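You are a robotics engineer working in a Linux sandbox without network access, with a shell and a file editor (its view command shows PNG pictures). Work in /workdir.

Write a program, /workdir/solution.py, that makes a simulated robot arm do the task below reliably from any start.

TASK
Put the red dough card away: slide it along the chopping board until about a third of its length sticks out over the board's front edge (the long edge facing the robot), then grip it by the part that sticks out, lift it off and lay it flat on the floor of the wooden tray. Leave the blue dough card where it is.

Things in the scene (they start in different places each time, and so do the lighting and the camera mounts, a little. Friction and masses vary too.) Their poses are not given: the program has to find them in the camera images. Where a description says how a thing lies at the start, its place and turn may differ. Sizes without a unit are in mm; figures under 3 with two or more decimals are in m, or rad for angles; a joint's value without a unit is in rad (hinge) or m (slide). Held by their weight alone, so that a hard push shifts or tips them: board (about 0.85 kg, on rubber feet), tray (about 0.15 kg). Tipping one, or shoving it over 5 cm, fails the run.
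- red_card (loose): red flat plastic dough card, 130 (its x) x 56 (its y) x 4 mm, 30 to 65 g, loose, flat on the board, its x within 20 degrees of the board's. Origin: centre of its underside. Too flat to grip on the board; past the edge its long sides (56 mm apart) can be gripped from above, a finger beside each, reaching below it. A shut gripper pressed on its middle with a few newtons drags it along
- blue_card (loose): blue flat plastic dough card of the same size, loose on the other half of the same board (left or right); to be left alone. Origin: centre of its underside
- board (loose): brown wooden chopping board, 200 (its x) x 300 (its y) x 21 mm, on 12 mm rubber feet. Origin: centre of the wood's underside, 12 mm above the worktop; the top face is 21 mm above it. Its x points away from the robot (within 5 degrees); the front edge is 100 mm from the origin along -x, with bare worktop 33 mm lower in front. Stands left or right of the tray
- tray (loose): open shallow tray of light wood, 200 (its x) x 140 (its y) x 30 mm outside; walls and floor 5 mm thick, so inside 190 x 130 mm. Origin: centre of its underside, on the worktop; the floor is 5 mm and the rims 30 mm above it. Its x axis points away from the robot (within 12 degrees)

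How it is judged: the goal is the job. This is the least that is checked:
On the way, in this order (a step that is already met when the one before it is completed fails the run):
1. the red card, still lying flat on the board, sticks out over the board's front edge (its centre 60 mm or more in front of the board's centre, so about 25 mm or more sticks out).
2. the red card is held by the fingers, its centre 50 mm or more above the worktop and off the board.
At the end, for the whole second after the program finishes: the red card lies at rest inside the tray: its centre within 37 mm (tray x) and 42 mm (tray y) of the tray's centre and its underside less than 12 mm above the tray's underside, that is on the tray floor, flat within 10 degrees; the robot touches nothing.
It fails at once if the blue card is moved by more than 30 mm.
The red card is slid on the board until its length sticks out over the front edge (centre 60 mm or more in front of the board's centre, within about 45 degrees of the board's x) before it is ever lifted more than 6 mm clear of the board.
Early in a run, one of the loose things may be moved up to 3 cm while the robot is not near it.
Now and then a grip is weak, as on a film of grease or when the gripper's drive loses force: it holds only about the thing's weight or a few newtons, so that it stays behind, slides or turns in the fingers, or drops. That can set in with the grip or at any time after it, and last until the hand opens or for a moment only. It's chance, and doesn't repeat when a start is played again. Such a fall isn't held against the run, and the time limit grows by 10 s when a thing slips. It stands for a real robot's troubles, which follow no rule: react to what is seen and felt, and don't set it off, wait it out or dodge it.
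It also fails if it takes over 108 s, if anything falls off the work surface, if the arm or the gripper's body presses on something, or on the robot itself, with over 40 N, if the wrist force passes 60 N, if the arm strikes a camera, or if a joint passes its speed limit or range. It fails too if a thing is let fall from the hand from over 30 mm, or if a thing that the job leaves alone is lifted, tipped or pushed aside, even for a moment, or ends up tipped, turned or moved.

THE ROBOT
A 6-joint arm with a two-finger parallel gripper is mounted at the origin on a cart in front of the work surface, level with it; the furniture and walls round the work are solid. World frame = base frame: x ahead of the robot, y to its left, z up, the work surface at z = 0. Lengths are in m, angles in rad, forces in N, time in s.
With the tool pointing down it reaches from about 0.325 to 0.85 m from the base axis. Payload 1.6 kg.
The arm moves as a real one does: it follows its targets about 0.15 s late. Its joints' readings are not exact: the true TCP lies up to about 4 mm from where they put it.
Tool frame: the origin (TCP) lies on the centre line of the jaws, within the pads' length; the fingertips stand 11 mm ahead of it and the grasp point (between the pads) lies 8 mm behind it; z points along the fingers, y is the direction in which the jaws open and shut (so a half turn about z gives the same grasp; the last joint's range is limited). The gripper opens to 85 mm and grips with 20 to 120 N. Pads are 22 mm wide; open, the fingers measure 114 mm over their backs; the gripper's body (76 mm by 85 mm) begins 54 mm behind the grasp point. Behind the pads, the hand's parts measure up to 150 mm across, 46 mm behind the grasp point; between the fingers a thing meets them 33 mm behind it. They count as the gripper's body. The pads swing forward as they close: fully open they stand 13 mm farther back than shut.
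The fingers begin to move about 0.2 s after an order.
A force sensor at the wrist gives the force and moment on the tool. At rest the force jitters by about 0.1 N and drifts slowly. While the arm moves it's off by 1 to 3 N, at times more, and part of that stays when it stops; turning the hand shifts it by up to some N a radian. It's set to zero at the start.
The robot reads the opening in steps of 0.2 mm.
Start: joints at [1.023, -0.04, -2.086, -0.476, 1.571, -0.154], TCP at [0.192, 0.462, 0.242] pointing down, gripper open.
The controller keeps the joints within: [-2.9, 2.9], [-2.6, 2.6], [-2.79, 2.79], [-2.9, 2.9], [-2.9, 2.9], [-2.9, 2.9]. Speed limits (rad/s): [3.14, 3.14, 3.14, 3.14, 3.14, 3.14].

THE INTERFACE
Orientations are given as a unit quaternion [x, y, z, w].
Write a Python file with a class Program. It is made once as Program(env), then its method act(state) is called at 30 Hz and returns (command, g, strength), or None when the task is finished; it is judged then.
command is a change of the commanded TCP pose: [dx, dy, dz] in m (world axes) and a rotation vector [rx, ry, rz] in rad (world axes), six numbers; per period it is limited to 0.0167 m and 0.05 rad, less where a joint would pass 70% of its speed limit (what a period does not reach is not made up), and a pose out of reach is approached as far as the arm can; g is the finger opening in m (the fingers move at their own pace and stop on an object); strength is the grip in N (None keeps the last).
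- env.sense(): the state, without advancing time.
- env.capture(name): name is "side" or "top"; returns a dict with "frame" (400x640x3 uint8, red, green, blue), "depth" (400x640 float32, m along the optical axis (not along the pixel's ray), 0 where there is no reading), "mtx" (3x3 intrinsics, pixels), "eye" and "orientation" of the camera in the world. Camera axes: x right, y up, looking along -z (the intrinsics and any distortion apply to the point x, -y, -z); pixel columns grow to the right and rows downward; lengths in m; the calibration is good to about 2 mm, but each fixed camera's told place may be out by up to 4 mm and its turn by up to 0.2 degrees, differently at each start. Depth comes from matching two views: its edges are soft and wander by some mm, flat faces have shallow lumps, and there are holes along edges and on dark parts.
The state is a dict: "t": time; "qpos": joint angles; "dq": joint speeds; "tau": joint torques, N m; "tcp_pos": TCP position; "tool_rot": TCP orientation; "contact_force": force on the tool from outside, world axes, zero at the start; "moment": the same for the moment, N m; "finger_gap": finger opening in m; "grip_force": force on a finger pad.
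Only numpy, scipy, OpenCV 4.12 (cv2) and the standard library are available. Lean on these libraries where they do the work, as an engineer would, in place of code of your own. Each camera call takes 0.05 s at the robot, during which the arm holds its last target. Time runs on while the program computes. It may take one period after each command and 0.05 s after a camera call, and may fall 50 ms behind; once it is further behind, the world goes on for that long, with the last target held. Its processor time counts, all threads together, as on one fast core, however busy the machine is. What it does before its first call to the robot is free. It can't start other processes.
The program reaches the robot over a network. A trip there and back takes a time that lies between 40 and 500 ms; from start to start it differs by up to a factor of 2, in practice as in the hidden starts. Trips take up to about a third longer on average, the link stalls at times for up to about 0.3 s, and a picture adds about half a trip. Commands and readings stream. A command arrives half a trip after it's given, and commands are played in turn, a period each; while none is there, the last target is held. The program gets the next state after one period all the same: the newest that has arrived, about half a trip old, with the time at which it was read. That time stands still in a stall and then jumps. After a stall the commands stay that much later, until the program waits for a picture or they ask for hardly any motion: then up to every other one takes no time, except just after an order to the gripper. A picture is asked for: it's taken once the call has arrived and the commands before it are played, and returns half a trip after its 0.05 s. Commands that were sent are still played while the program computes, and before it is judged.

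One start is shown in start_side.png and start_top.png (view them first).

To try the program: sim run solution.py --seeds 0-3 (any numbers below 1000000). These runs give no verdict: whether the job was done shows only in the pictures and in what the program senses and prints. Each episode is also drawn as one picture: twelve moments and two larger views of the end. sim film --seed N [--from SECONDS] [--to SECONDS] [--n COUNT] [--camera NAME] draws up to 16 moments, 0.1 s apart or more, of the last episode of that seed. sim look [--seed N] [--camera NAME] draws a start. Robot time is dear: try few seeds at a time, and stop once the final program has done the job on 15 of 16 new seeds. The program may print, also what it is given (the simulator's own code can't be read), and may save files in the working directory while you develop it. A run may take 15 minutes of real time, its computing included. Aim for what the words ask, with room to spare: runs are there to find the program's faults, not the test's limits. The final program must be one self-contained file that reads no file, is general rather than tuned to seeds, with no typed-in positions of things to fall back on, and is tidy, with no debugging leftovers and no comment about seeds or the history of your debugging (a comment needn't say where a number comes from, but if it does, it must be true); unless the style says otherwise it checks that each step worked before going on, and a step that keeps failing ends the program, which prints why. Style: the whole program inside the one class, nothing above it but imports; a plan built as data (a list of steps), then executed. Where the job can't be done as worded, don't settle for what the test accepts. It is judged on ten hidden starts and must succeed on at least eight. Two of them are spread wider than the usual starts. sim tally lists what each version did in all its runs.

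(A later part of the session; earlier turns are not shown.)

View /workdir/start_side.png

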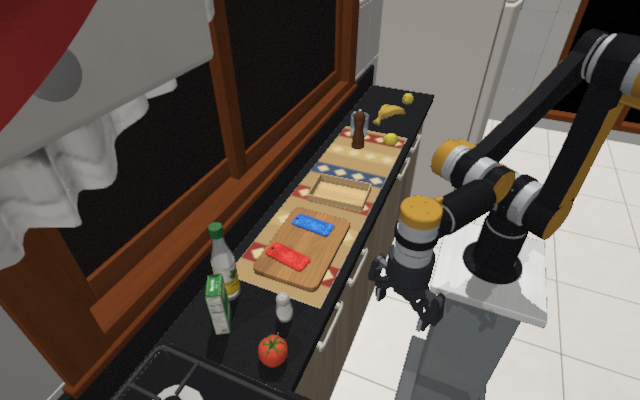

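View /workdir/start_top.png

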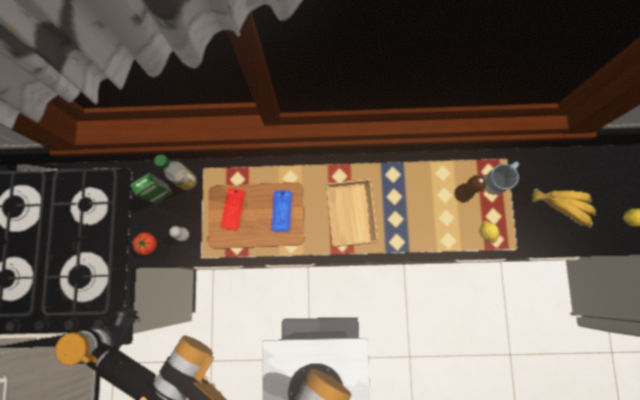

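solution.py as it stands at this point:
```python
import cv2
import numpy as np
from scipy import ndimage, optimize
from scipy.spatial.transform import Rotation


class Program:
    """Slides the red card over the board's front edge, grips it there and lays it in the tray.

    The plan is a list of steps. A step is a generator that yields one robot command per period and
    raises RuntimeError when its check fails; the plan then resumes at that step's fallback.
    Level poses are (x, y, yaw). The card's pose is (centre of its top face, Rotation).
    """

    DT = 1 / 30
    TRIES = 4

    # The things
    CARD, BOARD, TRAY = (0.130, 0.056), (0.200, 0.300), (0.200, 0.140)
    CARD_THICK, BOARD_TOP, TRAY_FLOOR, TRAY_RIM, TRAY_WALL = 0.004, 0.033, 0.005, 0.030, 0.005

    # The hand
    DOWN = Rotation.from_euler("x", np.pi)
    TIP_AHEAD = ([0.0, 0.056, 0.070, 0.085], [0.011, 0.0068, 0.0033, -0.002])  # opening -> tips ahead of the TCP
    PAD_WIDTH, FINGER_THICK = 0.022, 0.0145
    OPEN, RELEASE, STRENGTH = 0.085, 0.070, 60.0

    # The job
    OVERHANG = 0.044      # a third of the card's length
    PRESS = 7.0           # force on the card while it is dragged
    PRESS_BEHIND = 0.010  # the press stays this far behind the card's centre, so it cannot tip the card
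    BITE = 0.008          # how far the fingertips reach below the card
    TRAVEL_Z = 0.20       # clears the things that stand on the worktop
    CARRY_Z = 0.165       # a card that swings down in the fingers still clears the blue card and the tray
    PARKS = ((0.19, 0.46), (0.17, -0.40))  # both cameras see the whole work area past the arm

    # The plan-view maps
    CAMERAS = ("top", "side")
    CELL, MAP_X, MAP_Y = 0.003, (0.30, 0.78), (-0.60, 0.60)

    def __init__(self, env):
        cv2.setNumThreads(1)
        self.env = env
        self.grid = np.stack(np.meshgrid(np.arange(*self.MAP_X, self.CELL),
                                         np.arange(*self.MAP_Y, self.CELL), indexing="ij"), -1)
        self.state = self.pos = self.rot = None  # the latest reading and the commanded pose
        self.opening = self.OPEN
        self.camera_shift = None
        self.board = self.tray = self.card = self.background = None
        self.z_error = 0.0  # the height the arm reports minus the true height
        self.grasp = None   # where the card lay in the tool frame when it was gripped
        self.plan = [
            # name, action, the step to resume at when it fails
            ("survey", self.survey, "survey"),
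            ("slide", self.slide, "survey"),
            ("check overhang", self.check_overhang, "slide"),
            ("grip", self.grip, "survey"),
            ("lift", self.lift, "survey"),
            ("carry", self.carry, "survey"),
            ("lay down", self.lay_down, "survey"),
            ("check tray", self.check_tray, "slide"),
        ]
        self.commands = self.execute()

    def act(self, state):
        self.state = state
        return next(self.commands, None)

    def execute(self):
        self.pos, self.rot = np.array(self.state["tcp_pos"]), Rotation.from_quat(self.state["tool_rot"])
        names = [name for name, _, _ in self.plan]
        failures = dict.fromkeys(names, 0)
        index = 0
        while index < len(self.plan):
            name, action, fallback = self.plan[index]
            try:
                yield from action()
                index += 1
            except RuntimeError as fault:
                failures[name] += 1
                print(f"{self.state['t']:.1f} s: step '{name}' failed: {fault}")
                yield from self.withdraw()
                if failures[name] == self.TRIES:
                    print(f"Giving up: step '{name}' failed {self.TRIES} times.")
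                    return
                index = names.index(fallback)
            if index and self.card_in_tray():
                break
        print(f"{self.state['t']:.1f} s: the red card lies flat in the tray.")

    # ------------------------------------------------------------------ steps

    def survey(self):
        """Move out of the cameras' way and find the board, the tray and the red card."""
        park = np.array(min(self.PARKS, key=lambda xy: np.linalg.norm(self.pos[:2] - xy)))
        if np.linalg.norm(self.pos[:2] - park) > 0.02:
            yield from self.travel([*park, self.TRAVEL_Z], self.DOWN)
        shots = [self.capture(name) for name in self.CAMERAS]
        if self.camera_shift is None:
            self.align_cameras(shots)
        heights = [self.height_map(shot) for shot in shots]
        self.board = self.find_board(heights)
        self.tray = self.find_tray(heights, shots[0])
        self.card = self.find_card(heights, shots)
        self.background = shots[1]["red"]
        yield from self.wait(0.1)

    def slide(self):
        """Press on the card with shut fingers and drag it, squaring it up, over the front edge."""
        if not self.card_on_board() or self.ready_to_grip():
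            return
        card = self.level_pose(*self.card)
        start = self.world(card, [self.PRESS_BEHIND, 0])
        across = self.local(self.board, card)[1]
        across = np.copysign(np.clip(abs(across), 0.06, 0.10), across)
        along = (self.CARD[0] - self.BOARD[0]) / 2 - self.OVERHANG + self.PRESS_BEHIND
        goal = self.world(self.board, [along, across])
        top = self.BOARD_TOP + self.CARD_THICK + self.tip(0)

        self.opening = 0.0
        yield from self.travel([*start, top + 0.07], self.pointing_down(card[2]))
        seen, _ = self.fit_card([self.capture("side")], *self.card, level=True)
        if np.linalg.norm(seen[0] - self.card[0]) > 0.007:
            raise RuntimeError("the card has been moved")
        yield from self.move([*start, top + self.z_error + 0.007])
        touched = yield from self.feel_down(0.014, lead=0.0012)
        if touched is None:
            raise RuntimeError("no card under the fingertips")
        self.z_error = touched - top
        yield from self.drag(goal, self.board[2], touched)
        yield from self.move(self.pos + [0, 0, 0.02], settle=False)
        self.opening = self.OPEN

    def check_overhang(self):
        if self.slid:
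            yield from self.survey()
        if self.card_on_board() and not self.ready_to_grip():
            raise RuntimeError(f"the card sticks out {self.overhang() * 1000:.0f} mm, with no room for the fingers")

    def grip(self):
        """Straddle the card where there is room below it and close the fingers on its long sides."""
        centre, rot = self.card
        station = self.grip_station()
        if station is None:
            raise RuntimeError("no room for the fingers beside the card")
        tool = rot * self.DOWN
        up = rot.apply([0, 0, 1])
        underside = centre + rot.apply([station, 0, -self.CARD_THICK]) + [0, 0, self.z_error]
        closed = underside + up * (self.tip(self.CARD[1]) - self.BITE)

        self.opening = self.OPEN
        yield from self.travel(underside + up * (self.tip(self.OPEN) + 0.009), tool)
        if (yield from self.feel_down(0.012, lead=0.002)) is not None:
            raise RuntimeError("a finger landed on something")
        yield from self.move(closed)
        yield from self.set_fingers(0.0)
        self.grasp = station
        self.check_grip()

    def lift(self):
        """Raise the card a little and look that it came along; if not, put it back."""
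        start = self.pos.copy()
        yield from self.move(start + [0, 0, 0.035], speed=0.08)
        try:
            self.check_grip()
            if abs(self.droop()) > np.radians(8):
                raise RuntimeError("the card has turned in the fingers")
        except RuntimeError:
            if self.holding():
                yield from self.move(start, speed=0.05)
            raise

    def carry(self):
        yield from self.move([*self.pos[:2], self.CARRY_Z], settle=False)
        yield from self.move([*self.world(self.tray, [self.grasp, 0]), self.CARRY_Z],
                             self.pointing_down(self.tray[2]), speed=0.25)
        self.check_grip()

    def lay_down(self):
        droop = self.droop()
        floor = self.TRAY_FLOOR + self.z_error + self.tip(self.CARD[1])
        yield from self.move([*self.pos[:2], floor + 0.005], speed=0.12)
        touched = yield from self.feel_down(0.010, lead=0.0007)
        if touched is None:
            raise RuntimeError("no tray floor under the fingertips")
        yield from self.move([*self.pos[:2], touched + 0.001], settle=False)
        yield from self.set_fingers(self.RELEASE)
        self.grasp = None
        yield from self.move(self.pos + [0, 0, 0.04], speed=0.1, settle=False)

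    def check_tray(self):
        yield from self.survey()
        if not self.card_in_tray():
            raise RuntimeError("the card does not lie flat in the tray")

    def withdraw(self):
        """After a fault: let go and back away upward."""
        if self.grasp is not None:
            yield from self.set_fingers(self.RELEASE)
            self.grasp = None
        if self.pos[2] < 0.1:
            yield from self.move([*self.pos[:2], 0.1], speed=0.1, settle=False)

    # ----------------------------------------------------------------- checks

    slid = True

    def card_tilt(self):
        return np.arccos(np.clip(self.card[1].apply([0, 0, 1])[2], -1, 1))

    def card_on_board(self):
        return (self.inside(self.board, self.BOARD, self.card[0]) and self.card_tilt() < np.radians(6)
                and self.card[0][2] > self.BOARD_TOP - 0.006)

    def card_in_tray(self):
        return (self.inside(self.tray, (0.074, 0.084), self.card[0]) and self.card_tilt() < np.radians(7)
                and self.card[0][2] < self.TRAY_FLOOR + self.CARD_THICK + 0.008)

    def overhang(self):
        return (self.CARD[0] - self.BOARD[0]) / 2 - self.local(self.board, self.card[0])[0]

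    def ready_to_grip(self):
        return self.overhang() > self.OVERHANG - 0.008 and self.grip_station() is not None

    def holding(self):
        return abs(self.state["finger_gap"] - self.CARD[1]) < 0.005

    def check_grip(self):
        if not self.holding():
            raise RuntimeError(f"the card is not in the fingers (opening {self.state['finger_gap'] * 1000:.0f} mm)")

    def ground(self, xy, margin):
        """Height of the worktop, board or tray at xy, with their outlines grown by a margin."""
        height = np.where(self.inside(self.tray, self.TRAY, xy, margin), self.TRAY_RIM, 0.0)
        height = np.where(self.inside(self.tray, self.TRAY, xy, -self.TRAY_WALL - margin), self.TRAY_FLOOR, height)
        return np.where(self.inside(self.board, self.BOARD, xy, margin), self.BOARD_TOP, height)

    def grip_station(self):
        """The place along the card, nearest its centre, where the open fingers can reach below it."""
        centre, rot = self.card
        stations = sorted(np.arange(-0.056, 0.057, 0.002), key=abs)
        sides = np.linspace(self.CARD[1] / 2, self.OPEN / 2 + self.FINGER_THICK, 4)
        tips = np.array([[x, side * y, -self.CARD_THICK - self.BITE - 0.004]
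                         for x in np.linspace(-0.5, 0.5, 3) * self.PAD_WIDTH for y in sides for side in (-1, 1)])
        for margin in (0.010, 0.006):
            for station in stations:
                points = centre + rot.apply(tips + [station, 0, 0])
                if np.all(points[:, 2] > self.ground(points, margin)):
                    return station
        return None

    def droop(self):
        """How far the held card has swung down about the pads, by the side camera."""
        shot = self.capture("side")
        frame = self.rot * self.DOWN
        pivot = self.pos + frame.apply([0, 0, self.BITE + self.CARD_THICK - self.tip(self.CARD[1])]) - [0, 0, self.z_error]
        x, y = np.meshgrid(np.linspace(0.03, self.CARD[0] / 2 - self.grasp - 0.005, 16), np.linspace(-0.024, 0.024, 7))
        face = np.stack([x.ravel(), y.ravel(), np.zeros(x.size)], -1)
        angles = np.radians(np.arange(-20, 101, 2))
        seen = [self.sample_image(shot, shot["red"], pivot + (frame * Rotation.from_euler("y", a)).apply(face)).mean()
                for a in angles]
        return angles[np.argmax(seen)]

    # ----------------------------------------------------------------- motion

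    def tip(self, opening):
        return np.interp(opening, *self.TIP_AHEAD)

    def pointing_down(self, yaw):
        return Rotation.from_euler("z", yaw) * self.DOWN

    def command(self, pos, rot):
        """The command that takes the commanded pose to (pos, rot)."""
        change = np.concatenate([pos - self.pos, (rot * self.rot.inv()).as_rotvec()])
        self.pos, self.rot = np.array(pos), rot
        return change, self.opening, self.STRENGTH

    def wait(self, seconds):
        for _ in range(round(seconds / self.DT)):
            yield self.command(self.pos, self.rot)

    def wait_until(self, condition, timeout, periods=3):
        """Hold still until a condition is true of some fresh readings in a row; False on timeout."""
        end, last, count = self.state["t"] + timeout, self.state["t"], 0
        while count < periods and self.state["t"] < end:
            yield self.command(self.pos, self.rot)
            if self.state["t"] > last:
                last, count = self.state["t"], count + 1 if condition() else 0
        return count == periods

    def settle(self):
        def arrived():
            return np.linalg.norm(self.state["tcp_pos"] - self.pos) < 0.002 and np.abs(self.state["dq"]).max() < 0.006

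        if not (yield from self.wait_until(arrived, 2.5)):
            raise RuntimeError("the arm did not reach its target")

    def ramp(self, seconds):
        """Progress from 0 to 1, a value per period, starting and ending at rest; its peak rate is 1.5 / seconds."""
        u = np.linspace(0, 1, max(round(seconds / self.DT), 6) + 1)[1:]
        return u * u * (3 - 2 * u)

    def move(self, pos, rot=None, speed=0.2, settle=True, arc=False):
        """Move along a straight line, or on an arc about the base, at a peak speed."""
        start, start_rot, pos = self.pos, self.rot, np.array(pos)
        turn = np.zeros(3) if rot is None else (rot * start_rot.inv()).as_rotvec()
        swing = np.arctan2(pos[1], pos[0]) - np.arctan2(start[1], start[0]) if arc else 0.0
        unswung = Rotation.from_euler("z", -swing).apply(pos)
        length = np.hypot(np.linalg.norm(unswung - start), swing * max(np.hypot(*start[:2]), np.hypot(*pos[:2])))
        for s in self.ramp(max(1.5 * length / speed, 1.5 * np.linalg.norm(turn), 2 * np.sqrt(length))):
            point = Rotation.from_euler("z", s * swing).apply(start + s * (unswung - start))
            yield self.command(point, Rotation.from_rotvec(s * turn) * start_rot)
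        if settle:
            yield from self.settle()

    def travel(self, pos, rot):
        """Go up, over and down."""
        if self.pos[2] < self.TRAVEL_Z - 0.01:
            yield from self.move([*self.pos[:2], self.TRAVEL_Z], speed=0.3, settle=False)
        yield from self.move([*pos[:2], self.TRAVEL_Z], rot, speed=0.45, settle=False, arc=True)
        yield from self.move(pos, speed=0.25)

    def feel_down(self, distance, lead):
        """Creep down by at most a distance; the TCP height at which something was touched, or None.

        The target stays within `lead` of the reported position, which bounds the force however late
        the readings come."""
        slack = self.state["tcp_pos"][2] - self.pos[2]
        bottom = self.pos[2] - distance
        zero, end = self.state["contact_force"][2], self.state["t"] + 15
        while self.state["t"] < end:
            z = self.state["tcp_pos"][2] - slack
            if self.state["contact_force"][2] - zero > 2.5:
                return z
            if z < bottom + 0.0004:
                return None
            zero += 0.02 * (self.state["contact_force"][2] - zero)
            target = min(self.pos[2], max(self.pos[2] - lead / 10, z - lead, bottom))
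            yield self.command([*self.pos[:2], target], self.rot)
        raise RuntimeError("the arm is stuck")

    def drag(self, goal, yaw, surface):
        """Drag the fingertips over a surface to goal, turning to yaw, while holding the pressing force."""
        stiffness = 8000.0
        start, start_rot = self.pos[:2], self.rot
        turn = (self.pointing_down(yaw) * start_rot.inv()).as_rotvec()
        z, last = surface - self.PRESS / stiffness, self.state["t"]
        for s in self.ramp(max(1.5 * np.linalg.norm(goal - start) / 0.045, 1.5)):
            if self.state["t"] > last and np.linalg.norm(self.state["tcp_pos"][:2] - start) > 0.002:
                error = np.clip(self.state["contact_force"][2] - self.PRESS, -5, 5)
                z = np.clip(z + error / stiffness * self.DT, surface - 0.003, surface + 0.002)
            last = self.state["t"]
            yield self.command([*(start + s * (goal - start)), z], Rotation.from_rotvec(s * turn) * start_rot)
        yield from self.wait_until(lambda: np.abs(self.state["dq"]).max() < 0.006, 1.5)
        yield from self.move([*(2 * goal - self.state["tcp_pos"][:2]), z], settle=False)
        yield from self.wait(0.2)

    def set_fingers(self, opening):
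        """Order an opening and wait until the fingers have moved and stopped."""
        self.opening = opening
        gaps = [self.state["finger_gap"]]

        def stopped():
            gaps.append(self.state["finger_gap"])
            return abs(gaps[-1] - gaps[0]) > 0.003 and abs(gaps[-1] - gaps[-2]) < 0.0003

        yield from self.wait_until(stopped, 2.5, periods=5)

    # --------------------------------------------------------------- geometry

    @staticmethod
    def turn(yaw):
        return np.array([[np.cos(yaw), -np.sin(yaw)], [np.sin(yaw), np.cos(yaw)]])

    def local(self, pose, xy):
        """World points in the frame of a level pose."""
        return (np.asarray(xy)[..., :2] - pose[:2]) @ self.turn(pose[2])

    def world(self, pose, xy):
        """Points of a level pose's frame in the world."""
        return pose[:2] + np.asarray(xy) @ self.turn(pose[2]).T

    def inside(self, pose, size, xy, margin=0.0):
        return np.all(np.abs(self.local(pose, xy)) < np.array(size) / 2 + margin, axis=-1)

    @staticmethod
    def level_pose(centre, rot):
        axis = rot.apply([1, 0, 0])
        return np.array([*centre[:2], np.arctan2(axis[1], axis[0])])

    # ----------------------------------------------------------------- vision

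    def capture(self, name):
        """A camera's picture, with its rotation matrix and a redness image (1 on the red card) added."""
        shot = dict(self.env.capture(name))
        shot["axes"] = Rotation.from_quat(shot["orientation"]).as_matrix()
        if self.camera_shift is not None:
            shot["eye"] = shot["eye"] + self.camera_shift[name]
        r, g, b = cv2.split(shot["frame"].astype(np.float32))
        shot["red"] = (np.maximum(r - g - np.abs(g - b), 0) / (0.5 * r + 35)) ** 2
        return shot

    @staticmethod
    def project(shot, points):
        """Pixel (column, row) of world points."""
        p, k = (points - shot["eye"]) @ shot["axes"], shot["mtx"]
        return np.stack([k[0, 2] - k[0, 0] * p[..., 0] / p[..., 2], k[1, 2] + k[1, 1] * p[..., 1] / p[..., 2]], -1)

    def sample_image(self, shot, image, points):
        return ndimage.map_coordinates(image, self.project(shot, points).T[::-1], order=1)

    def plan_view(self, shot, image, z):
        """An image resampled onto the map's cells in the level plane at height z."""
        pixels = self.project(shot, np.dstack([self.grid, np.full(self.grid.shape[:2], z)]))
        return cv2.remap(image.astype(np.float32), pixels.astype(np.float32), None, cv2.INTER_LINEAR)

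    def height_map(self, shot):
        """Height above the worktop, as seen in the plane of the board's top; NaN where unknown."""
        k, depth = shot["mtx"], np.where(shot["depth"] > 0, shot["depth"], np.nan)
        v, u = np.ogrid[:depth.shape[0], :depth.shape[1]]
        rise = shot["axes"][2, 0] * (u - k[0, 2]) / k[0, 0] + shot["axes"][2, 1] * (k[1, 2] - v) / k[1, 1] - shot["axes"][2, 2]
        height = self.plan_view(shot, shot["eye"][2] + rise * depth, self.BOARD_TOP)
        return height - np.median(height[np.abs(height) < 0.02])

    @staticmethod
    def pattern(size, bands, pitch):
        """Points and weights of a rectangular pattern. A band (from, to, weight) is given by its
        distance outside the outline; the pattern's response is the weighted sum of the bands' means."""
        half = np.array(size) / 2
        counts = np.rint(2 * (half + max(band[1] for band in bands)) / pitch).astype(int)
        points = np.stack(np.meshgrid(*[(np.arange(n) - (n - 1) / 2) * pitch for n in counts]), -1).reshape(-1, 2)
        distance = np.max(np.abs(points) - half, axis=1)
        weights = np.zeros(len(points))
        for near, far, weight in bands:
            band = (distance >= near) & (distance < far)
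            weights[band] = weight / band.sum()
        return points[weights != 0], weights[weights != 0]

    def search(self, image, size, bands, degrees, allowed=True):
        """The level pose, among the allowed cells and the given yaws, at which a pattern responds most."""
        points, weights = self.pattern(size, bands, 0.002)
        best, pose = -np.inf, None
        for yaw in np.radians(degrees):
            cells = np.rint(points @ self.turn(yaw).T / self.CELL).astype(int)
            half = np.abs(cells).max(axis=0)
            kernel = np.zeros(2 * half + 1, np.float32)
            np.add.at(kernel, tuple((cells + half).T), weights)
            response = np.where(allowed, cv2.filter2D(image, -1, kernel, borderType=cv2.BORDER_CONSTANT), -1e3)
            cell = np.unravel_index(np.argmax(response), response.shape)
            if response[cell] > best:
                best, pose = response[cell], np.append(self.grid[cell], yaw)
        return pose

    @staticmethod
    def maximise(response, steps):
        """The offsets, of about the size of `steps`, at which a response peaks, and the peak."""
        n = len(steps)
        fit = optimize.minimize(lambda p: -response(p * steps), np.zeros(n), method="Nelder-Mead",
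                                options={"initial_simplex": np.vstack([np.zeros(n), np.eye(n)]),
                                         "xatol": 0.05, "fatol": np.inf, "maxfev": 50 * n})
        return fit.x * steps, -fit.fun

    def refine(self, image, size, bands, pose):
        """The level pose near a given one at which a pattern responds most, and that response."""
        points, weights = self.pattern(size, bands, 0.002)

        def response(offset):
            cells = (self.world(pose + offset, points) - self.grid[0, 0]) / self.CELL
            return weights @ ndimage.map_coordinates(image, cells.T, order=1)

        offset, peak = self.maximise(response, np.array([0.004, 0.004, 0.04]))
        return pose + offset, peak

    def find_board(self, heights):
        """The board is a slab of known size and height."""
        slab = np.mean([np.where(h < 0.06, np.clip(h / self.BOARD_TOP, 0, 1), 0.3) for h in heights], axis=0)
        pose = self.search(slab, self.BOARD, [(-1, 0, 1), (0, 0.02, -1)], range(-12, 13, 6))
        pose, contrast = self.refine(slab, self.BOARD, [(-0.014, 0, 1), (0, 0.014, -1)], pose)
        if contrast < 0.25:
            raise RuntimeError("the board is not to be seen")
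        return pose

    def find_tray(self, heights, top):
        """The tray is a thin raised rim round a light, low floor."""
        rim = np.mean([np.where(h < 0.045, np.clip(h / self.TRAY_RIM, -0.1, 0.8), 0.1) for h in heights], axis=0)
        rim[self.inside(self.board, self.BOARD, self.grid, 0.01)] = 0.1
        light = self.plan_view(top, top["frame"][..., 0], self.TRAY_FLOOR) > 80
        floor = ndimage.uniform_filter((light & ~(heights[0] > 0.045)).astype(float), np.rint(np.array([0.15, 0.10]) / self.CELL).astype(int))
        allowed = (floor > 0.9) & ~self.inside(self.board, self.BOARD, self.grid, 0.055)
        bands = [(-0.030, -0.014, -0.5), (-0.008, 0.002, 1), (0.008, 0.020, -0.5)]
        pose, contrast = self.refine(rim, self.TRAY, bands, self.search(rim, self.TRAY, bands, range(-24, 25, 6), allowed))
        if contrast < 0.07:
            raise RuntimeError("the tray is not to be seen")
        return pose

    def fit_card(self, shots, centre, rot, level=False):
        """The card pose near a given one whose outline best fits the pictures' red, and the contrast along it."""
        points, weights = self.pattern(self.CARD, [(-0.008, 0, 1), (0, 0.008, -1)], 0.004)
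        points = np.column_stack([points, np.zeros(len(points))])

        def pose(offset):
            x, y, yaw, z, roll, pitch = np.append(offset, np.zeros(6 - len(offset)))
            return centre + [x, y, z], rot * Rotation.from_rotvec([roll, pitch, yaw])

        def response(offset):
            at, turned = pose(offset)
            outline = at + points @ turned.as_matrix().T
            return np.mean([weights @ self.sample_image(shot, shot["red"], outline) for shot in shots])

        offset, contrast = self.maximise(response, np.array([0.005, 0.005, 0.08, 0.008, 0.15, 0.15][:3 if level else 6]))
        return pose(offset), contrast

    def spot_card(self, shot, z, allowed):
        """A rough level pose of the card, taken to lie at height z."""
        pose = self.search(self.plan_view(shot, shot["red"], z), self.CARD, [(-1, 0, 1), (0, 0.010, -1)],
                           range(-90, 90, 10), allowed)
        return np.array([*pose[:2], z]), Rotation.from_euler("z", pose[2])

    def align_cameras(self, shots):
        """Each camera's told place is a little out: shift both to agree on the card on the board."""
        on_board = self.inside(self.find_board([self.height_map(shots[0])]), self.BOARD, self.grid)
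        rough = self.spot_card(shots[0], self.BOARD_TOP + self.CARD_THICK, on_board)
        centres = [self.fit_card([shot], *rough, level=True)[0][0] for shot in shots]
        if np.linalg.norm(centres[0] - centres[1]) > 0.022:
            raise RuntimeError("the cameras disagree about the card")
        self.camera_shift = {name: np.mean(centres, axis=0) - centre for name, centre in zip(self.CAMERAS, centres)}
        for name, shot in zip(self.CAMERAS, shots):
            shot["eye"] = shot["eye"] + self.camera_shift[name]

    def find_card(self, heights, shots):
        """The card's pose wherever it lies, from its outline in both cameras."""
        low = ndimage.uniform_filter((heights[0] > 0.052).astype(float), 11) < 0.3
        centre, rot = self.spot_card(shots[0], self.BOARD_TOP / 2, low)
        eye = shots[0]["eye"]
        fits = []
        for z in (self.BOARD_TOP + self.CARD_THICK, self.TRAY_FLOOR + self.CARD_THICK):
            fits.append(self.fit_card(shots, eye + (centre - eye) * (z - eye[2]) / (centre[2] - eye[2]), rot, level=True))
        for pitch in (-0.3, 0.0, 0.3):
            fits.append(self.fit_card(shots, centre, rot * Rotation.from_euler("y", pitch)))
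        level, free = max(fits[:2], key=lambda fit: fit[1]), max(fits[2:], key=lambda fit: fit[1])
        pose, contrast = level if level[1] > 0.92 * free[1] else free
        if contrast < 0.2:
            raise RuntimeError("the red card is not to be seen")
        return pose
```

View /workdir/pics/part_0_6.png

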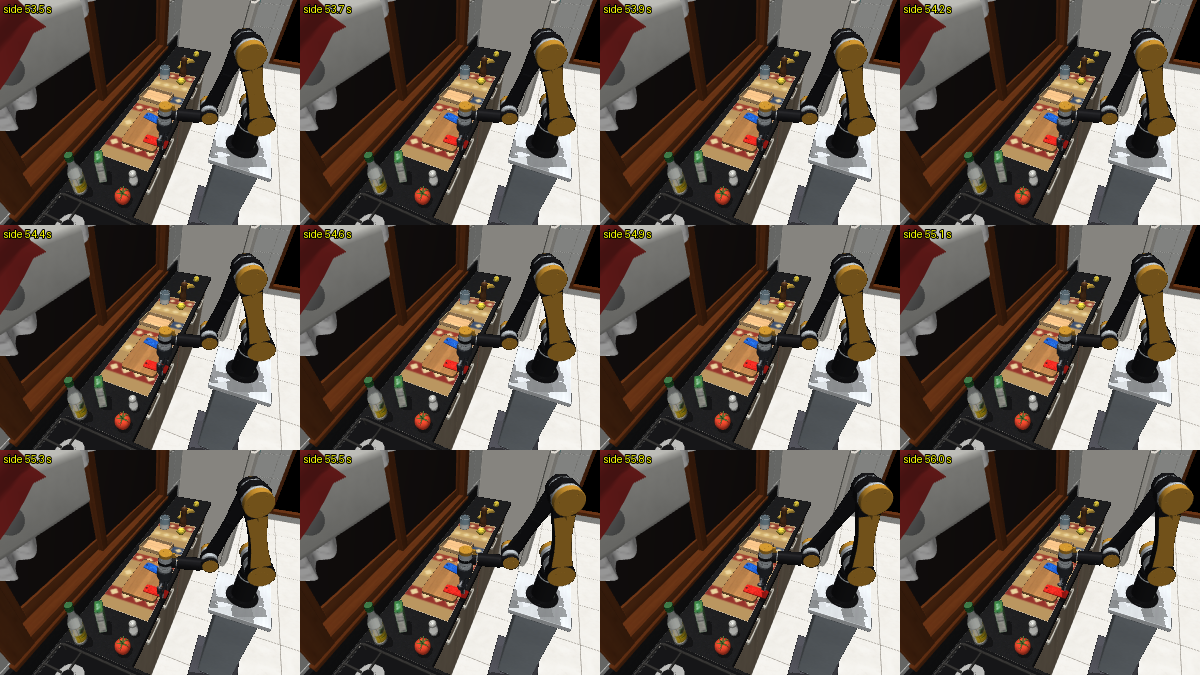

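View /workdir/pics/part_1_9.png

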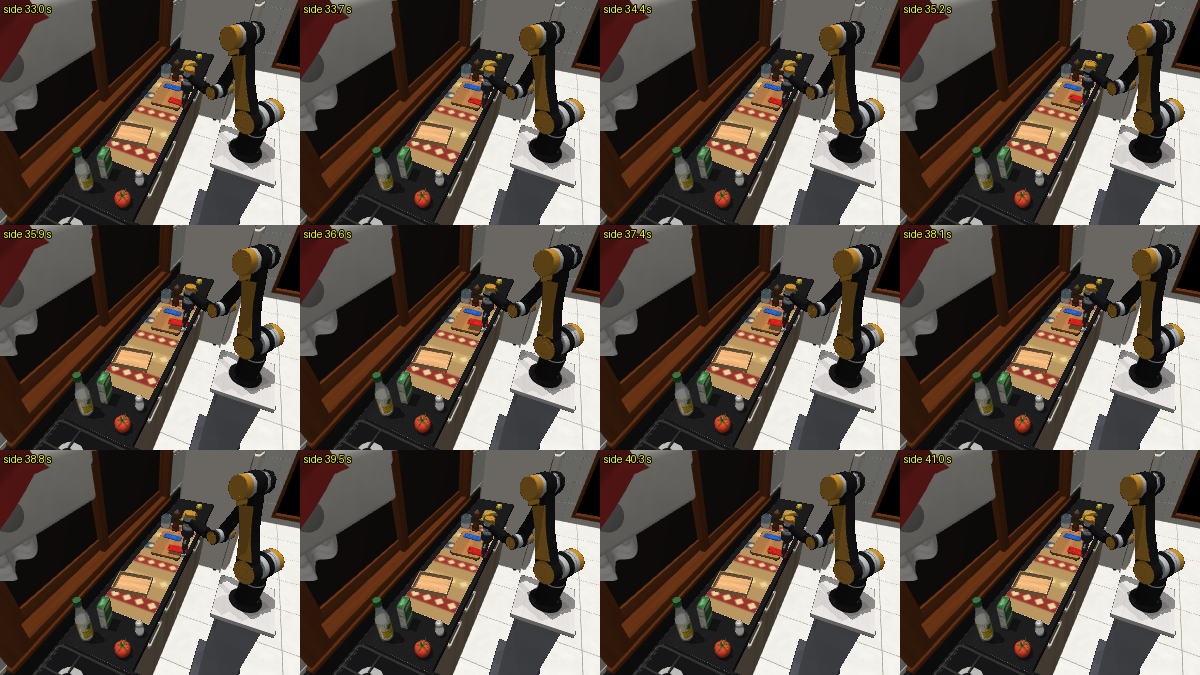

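```bash
cd /workdir; for s in 2 3 6 7 8 9; do sim film --seed $s --from 0 --to 18 --n 16 --camera top; done; python3 - <<'E'
import cv2,glob,numpy as np,os
for f in sorted(glob.glob('pics/part_*'),key=os.path.getmtime)[-6:]:
    print(f,cv2.imread(f).shape)
E
```

```text
picture: /workdir/pics/part_2_2.png
picture: /workdir/pics/part_3_3.png
picture: /workdir/pics/part_4_6.png
picture: /workdir/pics/part_5_7.png
picture: /workdir/pics/part_6_8.png
picture: /workdir/pics/part_7_9.png
pics/part_2_2.png (900, 1200, 3)
pics/part_3_3.png (900, 1200, 3)
pics/part_4_6.png (900, 1200, 3)
pics/part_5_7.png (900, 1200, 3)
pics/part_6_8.png (900, 1200, 3)
pics/part_7_9.png (900, 1200, 3)
```

```bash
cd /workdir; python3 - <<'E'
import cv2,glob,numpy as np,os
rows=[]
for f in sorted(glob.glob('pics/part_*'),key=os.path.getmtime)[-6:]:
    im=cv2.imread(f)
    t=[im[r*225:(r+1)*225,c*300:(c+1)*300] for r in range(4) for c in range(4)]
    rows.append(np.vstack([np.vstack([x[0:14,0:170],x[80:140,70:240]]) for x in t]))
cv2.imwrite('o.png',cv2.resize(np.hstack(rows),None,fx=1.6,fy=1.6))
E
```

View /workdir/o.png

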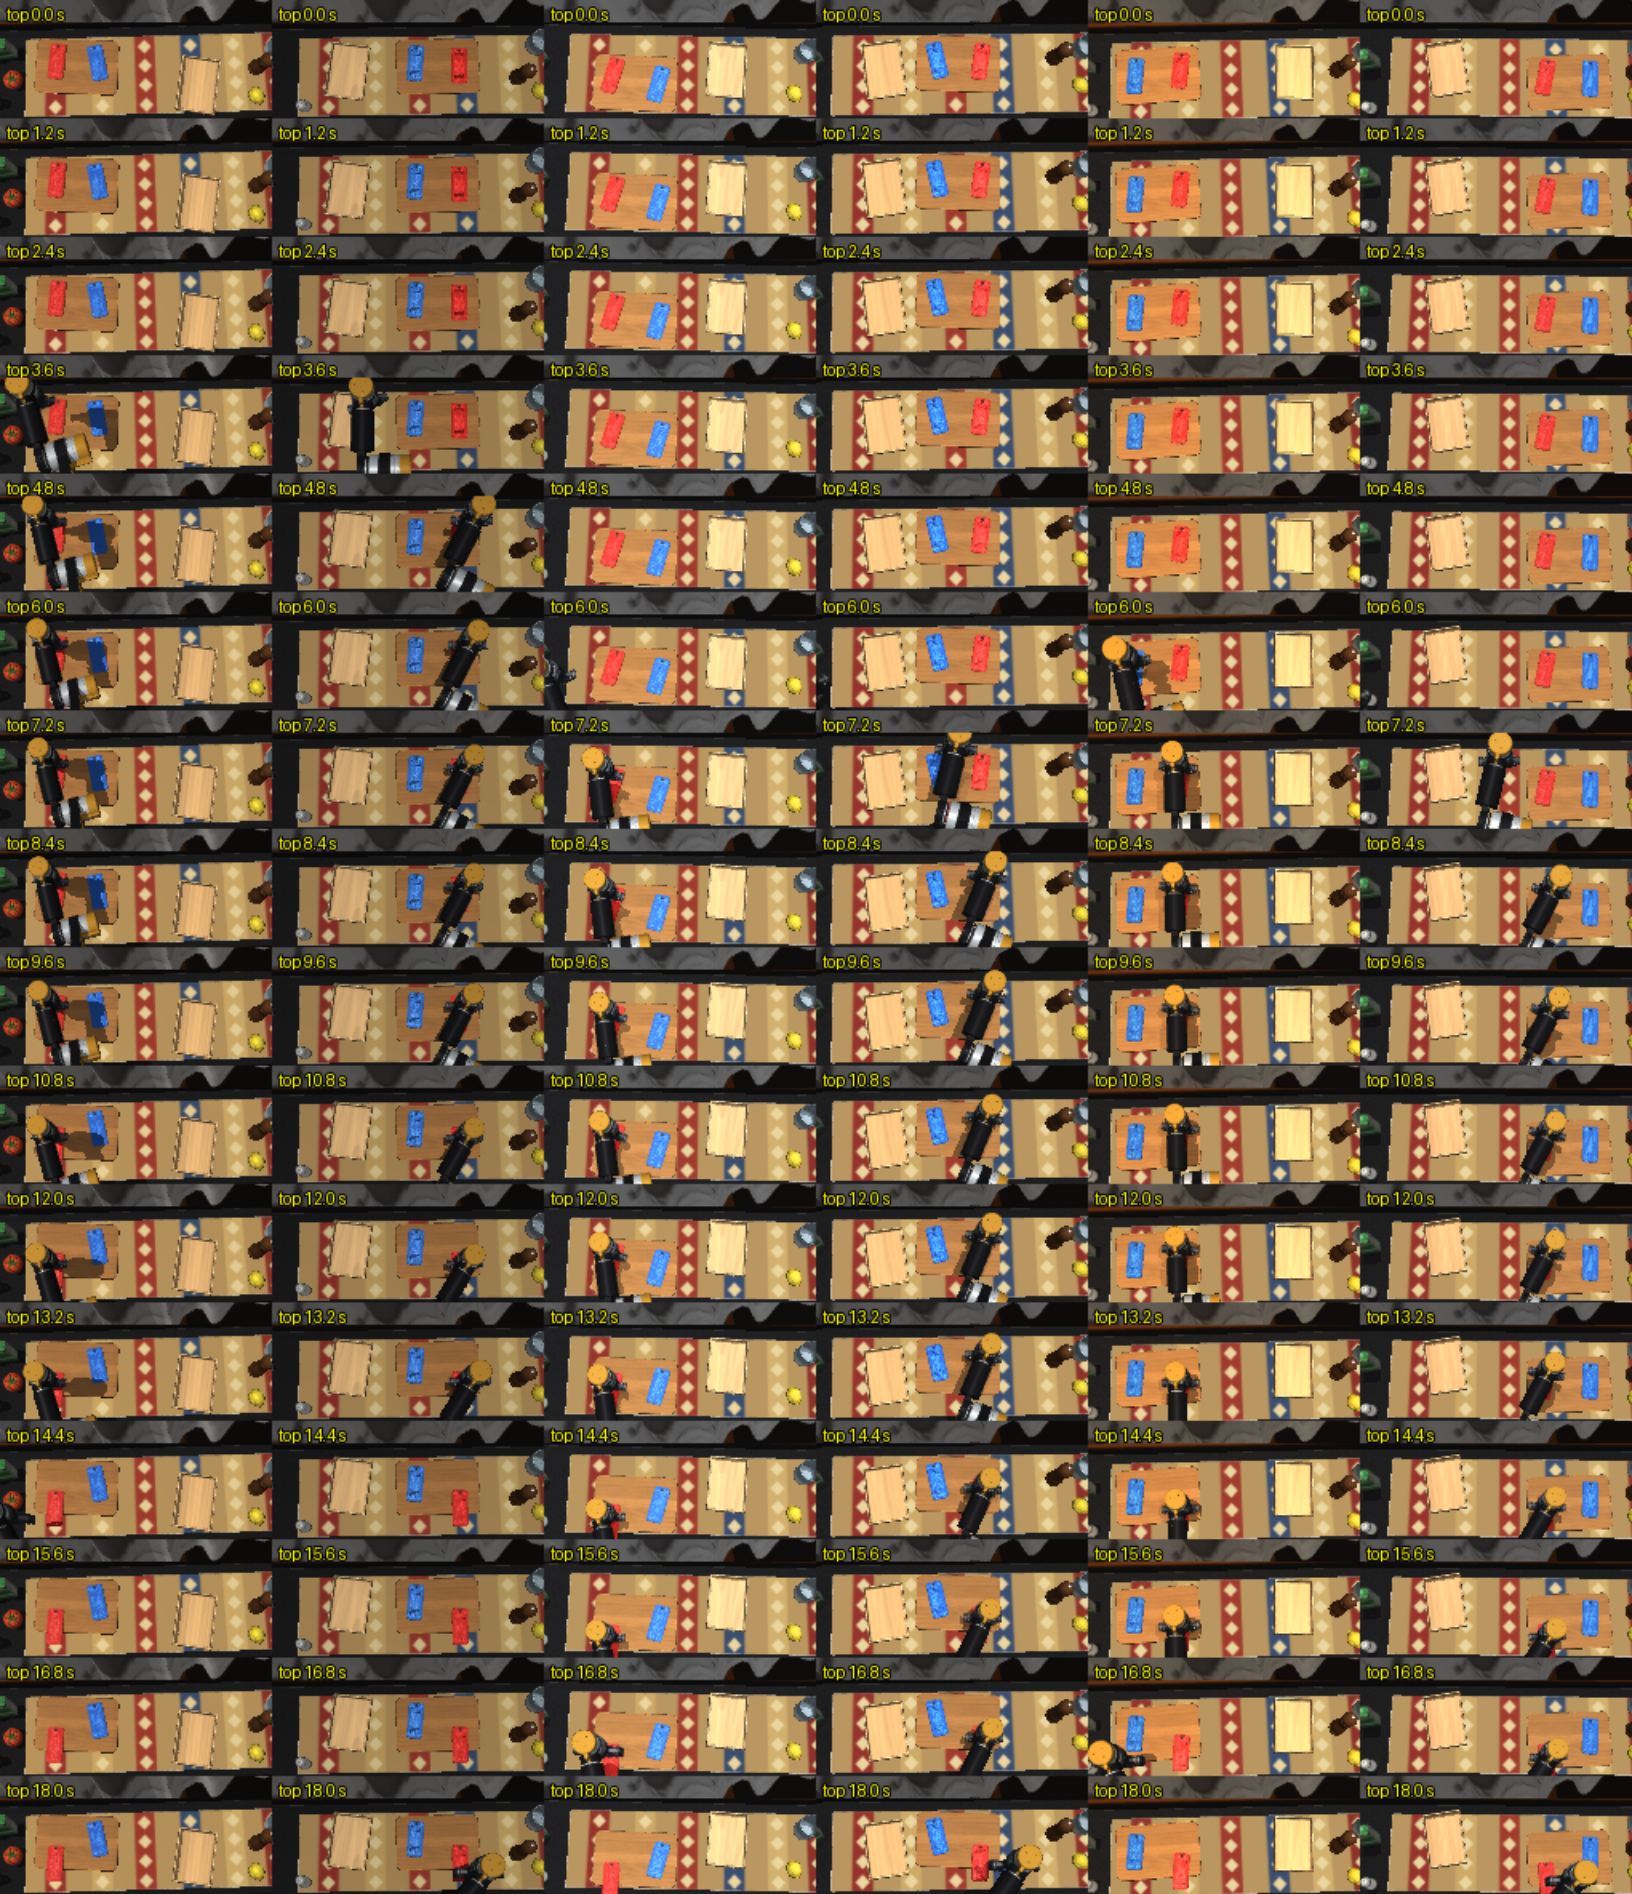

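```bash
cd /workdir; cat > edit.py <<'E'
s=open('solution.py').read()
def between(a,b,new):
    global s
    i=s.index(a); j=s.index(b,i) if b else len(s)
    s=s[:i]+new+s[j:]
def rep(a,b):
    global s
    assert s.count(a)==1,a
    s=s.replace(a,b)
between('    OPEN, RELEASE','    # The plan-view maps','''    OPEN, RELEASE, STRENGTH = 0.085, 0.070, 40.0

    # The job
    OVERHANG = 0.044  # a third of the card's length
    PRESS = 7.0       # force on the card while it is dragged
    BLOCKED = 22.0    # wrist force that stops a move
    BITE = 0.008      # how far the fingertips reach below the card
    TRAVEL_Z = 0.20   # the empty hand passes over the things on the worktop
    CARRY_Z = 0.078   # the card is carried low, so that it cannot fall far
    PARKS = ((0.19, 0.46), (0.17, -0.40))  # both cameras see the whole work area past the arm

''')
between('        self.board = self.tray = self.card','    def act(','''        self.board = self.tray = self.card = None
        self.z_error = 0.0  # the height the arm reports minus the true height
        self.grasp = None   # (place along the card, bite) while the fingers are closed on it
        self.plan = [
            # name, action, the step to resume at when it fails
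            ("survey", self.survey, "survey"),
            ("slide", self.slide, "survey"),
            ("check overhang", self.check_overhang, "slide"),
            ("grip", self.grip, "survey"),
            ("lift", self.lift, "survey"),
            ("carry", self.carry, "survey"),
            ("lay down", self.lay_down, "survey"),
            ("check tray", self.check_tray, "slide"),
        ]
        self.commands = self.execute()

''')
between('    def execute(','    # ----------------------------------------------------------------- motion','''    def execute(self):
        self.pos, self.rot = np.array(self.state["tcp_pos"]), Rotation.from_quat(self.state["tool_rot"])
        names = [name for name, _, _ in self.plan]
        failures = dict.fromkeys(names, 0)
        index = 0
        while not self.card_in_tray():  # also true when a card that slipped has landed flat in the tray
            name, action, fallback = self.plan[index]
            try:
                yield from action()
                index += 1
            except RuntimeError as fault:
                failures[name] += 1
                print(f"{self.state['t']:.1f} s: step '{name}' failed: {fault}")
                yield from self.withdraw()
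                if failures[name] == self.TRIES:
                    print(f"Giving up: step '{name}' failed {self.TRIES} times.")
                    return
                index = names.index(fallback)
        print(f"{self.state['t']:.1f} s: the red card lies flat in the tray.")

    # ------------------------------------------------------------------ steps

    def survey(self):
        """Move out of the cameras' way and find the board, the tray and the red card."""
        if not self.parked():
            park = min(self.PARKS, key=lambda xy: np.linalg.norm(self.pos[:2] - xy))
            yield from self.travel([*park, self.TRAVEL_Z], self.DOWN)
        shots = [self.capture(name) for name in self.CAMERAS]
        if self.camera_shift is None:
            self.align_cameras(shots)
        heights = [self.height_map(shot) for shot in shots]
        self.board = self.find_board(heights)
        self.tray = self.find_tray(heights, shots[0])
        self.card = self.find_card(heights[0], shots)
        yield from self.wait(0.1)

    def slide(self):
        """Press on the card with shut fingers and drag it, squaring it up, over the front edge."""
        if not self.needs_sliding():
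            return
        card = self.level_pose(*self.card)
        along, across = self.local(self.board, card)
        behind = max(0.010, -0.070 - along)  # the press stays well on the board, so it cannot tip the card
        across = np.copysign(np.clip(abs(across), 0.06, 0.10), across)
        end = (self.CARD[0] - self.BOARD[0]) / 2 - self.OVERHANG
        strokes = [(end, self.PRESS)]
        if abs(card[2] - self.board[2]) > 8.0 * abs(along - end):  # the card turns only while it travels
            strokes.insert(0, (0.0, self.PRESS / 2))                # pushing away wedges the hand down harder
        start = self.world(card, [behind, 0])
        top = self.BOARD_TOP + self.CARD_THICK + self.tip(0)

        self.opening = 0.0
        yield from self.travel([*start, top + 0.07], self.pointing_down(card[2]))
        self.check_card_unmoved()
        yield from self.move([*start, top + self.z_error + 0.007])
        touched = yield from self.feel_down(0.014, lead=0.0012)
        if touched is None:
            raise RuntimeError("nothing under the fingertips")
        self.z_error = touched - top
        for x, press in strokes:
            yield from self.drag(self.world(self.board, [x + behind, across]), self.board[2], touched, press)
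        yield from self.move(self.pos + [0, 0, 0.02], settle=False, guard=False)

    def check_overhang(self):
        if not self.parked():
            yield from self.survey()
        if self.needs_sliding():
            skew = np.degrees(self.level_pose(*self.card)[2] - self.board[2])
            raise RuntimeError(f"the card sticks out {self.overhang() * 1000:.0f} mm, turned {skew:.0f} degrees")

    def grip(self):
        """Straddle the card and close the fingers on its long sides."""
        centre, rot = self.card
        bite = 0.0 if self.card_flat_on(0.0) else self.BITE  # a card that fell on the worktop is pinched
        station = self.grip_station(bite)
        if station is None:
            raise RuntimeError("no room for the fingers beside the card")
        up = rot.apply([0, 0, 1])
        underside = centre + rot.apply([station, 0, -self.CARD_THICK]) + [0, 0, self.z_error]

        self.opening = self.OPEN
        yield from self.travel(underside + up * (self.tip(self.OPEN) + 0.008), rot * self.DOWN)
        touched = yield from self.feel_down(0.011, lead=0.0018 if bite else 0.001)
        if touched is not None and (bite or touched - self.tip(self.OPEN) > underside[2] + 0.0025):
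            raise RuntimeError("a finger landed on something")
        if bite:
            yield from self.move(underside + up * (self.tip(self.CARD[1]) - bite))
        elif touched is None:
            raise RuntimeError("no worktop under the fingertips")
        else:
            for opening in (self.RELEASE, self.CARD[1]):  # the tips swing down as they close, so rise in stages
                yield from self.move([*self.pos[:2], touched - self.tip(self.OPEN) + self.tip(opening)], guard=False)
                yield from self.set_fingers(opening)
        self.grasp = (station, bite)
        yield from self.set_fingers(0.0)
        self.check_grip(firm=True)

    def lift(self):
        """Raise the card and look that it came along, level; if not, put it back."""
        start = self.pos
        yield from self.move([*start[:2], self.CARRY_Z + self.z_error], self.pointing_down(self.level_pose(*self.card)[2]),
                             speed=0.1)
        try:
            self.check_grip(firm=True)
            if abs(self.droop()) > np.radians(11):
                raise RuntimeError("the card has turned in the fingers")
        except RuntimeError:
            if self.holding():
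                yield from self.move(start + [0, 0, 0.012], self.card[1] * self.DOWN, speed=0.05)
            raise

    def carry(self):
        """Carry the card along the board's front edge to beside the tray, then in over its rim."""
        along, across = self.local(self.board, self.pos)
        way = self.local(self.board, self.tray)[1] - across
        if abs(way) > 0.16:
            x, y = self.world(self.board, [along, across + way - np.copysign(0.135, way)])
            yield from self.move([max(x, self.pos[0]), y, self.pos[2]], speed=0.25)
        for _ in range(4):  # a card that has swung down needs more height
            self.check_grip()
            droop = self.droop()
            needed = self.TRAY_RIM + 0.015 + abs(self.lever()) * np.sin(droop)
            if self.pos[2] > needed:
                break
            yield from self.move([*self.pos[:2], needed + 0.02], speed=0.1)
        yield from self.move([*self.laying_point(droop)[:2], self.pos[2]], self.pointing_down(self.tray[2]), speed=0.25)
        self.check_grip()

    def lay_down(self):
        """Lower the card, free end first, until the fingertips feel the tray's floor, and let go."""
        droop = self.droop()
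        if droop > np.radians(20):  # swing it level about its free end
            yield from self.move([*self.laying_point(droop)[:2], self.pos[2]])
            for angle in np.linspace(droop, 0, 6)[:-1]:
                yield from self.move(self.laying_point(angle) + [0, 0, 0.008], speed=0.06, settle=False)
        dip = Rotation.from_euler("y", 0.8 * self.grasp[1] / self.lever())
        yield from self.move(self.laying_point(0.0) + [0, 0, 0.005],
                             Rotation.from_euler("z", self.tray[2]) * dip * self.DOWN, speed=0.07)
        touched = yield from self.feel_down(0.010, lead=0.001)
        if touched is None:
            raise RuntimeError("no tray floor under the fingertips")
        yield from self.move([*self.pos[:2], touched + 0.001], settle=False, guard=False)
        yield from self.release()

    def check_tray(self):
        yield from self.survey()
        if not self.card_in_tray():
            raise RuntimeError("the card does not lie flat in the tray")

    def release(self):
        yield from self.set_fingers(self.RELEASE)
        self.grasp = None
        yield from self.move(self.pos + [0, 0, 0.04], speed=0.1, settle=False, guard=False)

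    def withdraw(self):
        """After a fault: set down the card if it is still held, and back away upward."""
        self.command(self.pos, self.rot)
        if self.grasp is not None and self.holding():
            if np.linalg.norm(self.state["contact_force"]) < 8.0:
                yield from self.feel_down(self.pos[2] - self.ground(self.pos, 0.04), lead=0.0015)
            yield from self.release()
        self.grasp = None
        if self.pos[2] < 0.1:
            yield from self.move([*self.pos[:2], 0.1], speed=0.1, settle=False, guard=False)

    # ------------------------------------------------------------ the situation

    def parked(self):
        return any(np.linalg.norm(self.pos[:2] - park) < 0.02 for park in self.PARKS)

    def card_flat_on(self, height):
        centre, rot = self.card
        _, pitch, roll = np.degrees(np.abs(rot.as_euler("ZYX")))
        return (pitch < 7 and roll < 15 and self.ground(centre, 0.0) == height
                and abs(centre[2] - self.CARD_THICK - height) < 0.008)

    def card_in_tray(self):
        return self.card is not None and self.card_flat_on(self.TRAY_FLOOR)

    def overhang(self):
        return (self.CARD[0] - self.BOARD[0]) / 2 - self.local(self.board, self.card[0])[0]

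    def needs_sliding(self):
        return self.card_flat_on(self.BOARD_TOP) and (self.overhang() < self.OVERHANG - 0.007
                                                      or self.grip_station(self.BITE) is None)

    def check_card_unmoved(self):
        shot = self.capture("side")
        rough = self.spot_card(shot, self.card[0][2], self.inside(self.board, self.BOARD, self.grid, 0.02))
        (centre, _), contrast = self.fit_card([shot], *rough, level=True)
        if contrast > 0.5 and np.linalg.norm(centre - self.card[0]) > 0.008:
            raise RuntimeError("the card has been moved")

    def holding(self):
        return abs(self.state["finger_gap"] - self.CARD[1]) < 0.006

    def check_grip(self, firm=False):
        if not self.holding():
            raise RuntimeError(f"the card is not in the fingers (opening {self.state['finger_gap'] * 1000:.0f} mm)")
        if firm and self.state["grip_force"] < self.STRENGTH / 2:
            raise RuntimeError(f"the grip is weak ({self.state['grip_force']:.0f} N)")

    def ground(self, xy, margin):
        """Height of the worktop, board or tray at xy, with their outlines grown by a margin."""
        height = np.where(self.inside(self.tray, self.TRAY, xy, margin), self.TRAY_RIM, 0.0)
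        height = np.where(self.inside(self.tray, self.TRAY, xy, -self.TRAY_WALL - margin), self.TRAY_FLOOR, height)
        return np.where(self.inside(self.board, self.BOARD, xy, margin), self.BOARD_TOP, height)

    def grip_station(self, bite):
        """The place along the card, nearest its centre, where the open fingers have room; None if there is none."""
        centre, rot = self.card
        depth = self.CARD_THICK + bite + 0.004 if bite else 0.0
        sides = np.linspace(self.CARD[1] / 2, self.OPEN / 2 + self.FINGER_THICK, 4)
        tips = np.array([[x, side * y, -depth]
                         for x in np.linspace(-0.5, 0.5, 3) * self.PAD_WIDTH for y in sides for side in (-1, 1)])
        for margin in (0.010, 0.006):
            for station in sorted(np.arange(-28, 29) * 0.002, key=abs):
                points = centre + rot.apply(tips + [station, 0, 0])
                if np.all(points[:, 2] > self.ground(points, margin)):
                    return station
        return None

    def lever(self):
        """From the pads to the held card's free end, along the card's x."""
        station = self.grasp[0]
        return (-1 if station > 0 else 1) * self.CARD[0] / 2 - station

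    def laying_point(self, droop):
        """Where the TCP is when the drooping card's free end is at its final place on the tray's floor."""
        xy = self.world(self.tray, [self.grasp[0] + self.lever() * (1 - np.cos(droop)), 0])
        level = self.TRAY_FLOOR + self.z_error + self.tip(self.CARD[1])
        return np.array([*xy, level + max(abs(self.lever()) * np.sin(droop) - self.grasp[1], 0)])

    def droop(self):
        """The angle by which the held card's free end has swung down about the pads, seen from the side."""
        shot = self.capture("side")
        frame, lever = self.rot * self.DOWN, self.lever()
        pivot = self.pos + [0, 0, self.grasp[1] + self.CARD_THICK - self.tip(self.CARD[1]) - self.z_error]
        x, y = np.meshgrid(np.linspace(0.3, 0.95, 16) * lever, np.linspace(-0.45, 0.45, 7) * self.CARD[1])
        face = np.stack([x.ravel(), y.ravel(), np.zeros(x.size)], -1)
        angles = np.radians(np.arange(-10, 101, 2))
        faces = [pivot + (frame * Rotation.from_euler("y", np.sign(lever) * angle)).apply(face) for angle in angles]
        return angles[np.argmax([self.sample_image(shot, shot["red"], points).mean() for points in faces])]

''')
rep("        self.command(self.pos, self.rot)\n        if self.grasp","        if self.grasp")
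rep("speed=0.2, settle=True, arc=False):","speed=0.2, settle=True, arc=False, guard=True):")
rep('''at a peak speed."""''','''at a peak speed; a guarded move stops when blocked."""''')
rep('''            point = Rotation''','''            if guard and np.linalg.norm(self.state["contact_force"]) > self.BLOCKED:
                raise RuntimeError("the hand is blocked")
            point = Rotation''')
rep("self.TRAVEL_Z], speed=0.3, settle=False)","self.TRAVEL_Z], speed=0.3, settle=False, guard=False)")
between('        slack = self.state','    def drag(','''        slack = np.clip(self.state["tcp_pos"][2] - self.pos[2], -0.0008, 0.0008)
        bottom = self.pos[2] - distance
        zero, end = self.state["contact_force"][2], self.state["t"] + 20
        while self.state["t"] < end:
            z = self.state["tcp_pos"][2] - slack
            if self.state["contact_force"][2] - zero > 2.5:
                return z
            if z < bottom + 0.0005:
                break
            zero += 0.02 * (self.state["contact_force"][2] - zero)
            target = min(self.pos[2], max(self.pos[2] - lead / 10, z - lead, bottom))
            yield self.command([*self.pos[:2], target], self.rot)
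        return None

''')
rep("def drag(self, goal, yaw, surface):","def drag(self, goal, yaw, surface, press):")
rep("surface - self.PRESS / stiffness","surface - press / stiffness")
rep("[2] - self.PRESS, -5","[2] - press, -5")
rep("z], settle=False)\n        yield from self.wait(0.2)","z], settle=False, guard=False)\n        yield from self.wait(0.2)")
between('    def set_fingers(','    # --------------------------------------------------------------- geometry','''    def set_fingers(self, opening):
        """Order an opening and wait until the fingers have reached it or have stopped on something."""
        self.opening = opening
        gaps = [self.state["finger_gap"]]

        def stopped():
            gaps.append(self.state["finger_gap"])
            acted = abs(gaps[-1] - gaps[0]) > 0.003 or (opening < gaps[0] and self.state["grip_force"] > self.STRENGTH / 2)
            return acted and abs(gaps[-1] - gaps[-2]) < 0.0003

        yield from self.wait_until(stopped, 2.5, periods=5)

''')
between('    def find_card(',None,'''    def find_card(self, top_heights, shots):
        """The card's pose wherever it lies, from its outline in both cameras."""
        low = ndimage.uniform_filter((top_heights > 0.052).astype(float), 11) < 0.3
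        centre, rot = self.spot_card(shots[0], self.BOARD_TOP / 2, low)
        eye = shots[0]["eye"]
        z = self.ground(centre, 0.0) + self.CARD_THICK
        above, contrast = self.fit_card(shots[:1], eye + (centre - eye) * (z - eye[2]) / (centre[2] - eye[2]), rot, level=True)
        if contrast < 0.2:
            raise RuntimeError("the red card is not to be seen")
        aside, side_contrast = self.fit_card(shots[1:], *above, level=True)
        if (side_contrast > 0.4 * contrast and np.linalg.norm(aside[0] - above[0]) < 0.010
                and (aside[1] * above[1].inv()).magnitude() < np.radians(5)):
            return (above[0] + aside[0]) / 2, above[1]  # both cameras agree that it lies flat
        fits = [self.fit_card(shots, centre, rot * Rotation.from_rotvec(tilt))
                for tilt in ([0, 0, 0], [0, 0.3, 0], [0, -0.3, 0], [0.4, 0, 0], [-0.4, 0, 0])]
        return max(fits, key=lambda fit: fit[1])[0]
''')
open('solution.py','w').write(s)
E
python3 edit.py
cat > t4.py <<'E'
import pickle,glob,numpy as np,sys
from solution import Program
from scipy.spatial.transform import Rotation
np.set_printoptions(precision=4,suppress=True,linewidth=200)
class Env:
    def capture(s,n):
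        d=dict(s.q.pop(0)); d['depth']=d['depth'].astype('f4'); return d
class D(Program):
    def fit_card(s,*a,**k):
        r=super().fit_card(*a,**k); s.f.append((s.level_pose(*r[0]).round(4).tolist(),round(float(r[1]),2))); return r
for f in sys.argv[1:] or sorted(glob.glob('data/r*.pkl')):
    L,S=pickle.load(open(f,'rb'));e=Env();P=D(e);P.pos=np.array([.19,.46,.2]);P.rot=P.DOWN;print(f)
    for i,s in enumerate(S):
        P.f=[]
        if s['name']=='top':
            e.q=S[i:i+2];list(P.survey());print('  ',P.f[-2:],len(P.f),P.card_in_tray(),P.needs_sliding(),P.grip_station(.008))
        elif i==2:
            e.q=[s];P.check_card_unmoved();print('   hover',P.f)
E
python3 t4.py
```

```text
data/r15866486.pkl
   [([0.5289, 0.0965, 0.0999], 0.79), ([0.5289, 0.0965, 0.1047], 0.87)] 4 False True None
   hover [([0.5327, 0.0913, 0.1052], 0.81)]
   [([0.4251, 0.1075, 0.0324], 0.77), ([0.4223, 0.1084, 0.0587], 0.54)] 7 False False -0.048
   [([0.5561, -0.2001, 0.0343], 0.74), ([0.5516, -0.1972, 0.0358], 0.63)] 7 True False None
data/r15866493.pkl
   [([0.5763, -0.2388, -0.0258], 0.76), ([0.5765, -0.2388, -0.0225], 0.8)] 4 False True None
   hover [([0.5762, -0.2382, -0.0207], 0.64)]
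   [([0.499, -0.2396, -0.0242], 0.74), ([0.4988, -0.2384, -0.0379], 0.8)] 2 False False -0.046
   [([0.5842, 0.1592, -0.0443], 0.62), ([0.5838, 0.1626, -0.0538], 0.89)] 2 True False None
data/r15866524.pkl
   [([0.6043, 0.2338, -0.0947], 0.72), ([0.6044, 0.2336, -0.0966], 0.91)] 4 False True None
   hover [([0.605, 0.2296, -0.0966], 0.89)]
   [([0.5075, 0.2438, -0.0602], 0.64), ([0.5082, 0.2357, -0.0698], 0.88)] 2 False False -0.042
   [([0.5178, -0.2507, -0.2569], 0.67), ([0.5191, -0.2543, -0.223], 0.64)] 2 True False None
data/r15866777.pkl
   [([0.5913, -0.2541, -0.0121], 0.81), ([0.5915, -0.2539, -0.0215], 0.73)] 4 False True None
   hover [([0.5908, -0.2514, -0.0195], 0.7)]
   [([0.4942, -0.2608, 0.0519], 0.8), ([0.4935, -0.256, 0.066], 0.74)] 2 False False -0.044
   [([0.609, 0.0815, -0.0679], 0.65), ([0.608, 0.0874, -0.0736], 0.83)] 2 True False None
data/r16040357.pkl
   [([0.5915, -0.2541, -0.0164], 0.82), ([0.5914, -0.254, -0.0245], 0.74)] 4 False True None
Traceback (most recent call last):
  File "/workdir/t4.py", line 18, in <module>
    e.q=[s];P.check_card_unmoved();print('   hover',P.f)
            ~~~~~~~~~~~~~~~~~~~~^^
  File "/workdir/solution.py", line 259, in check_card_unmoved
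    raise RuntimeError("the card has been moved")
RuntimeError: the card has been moved
```

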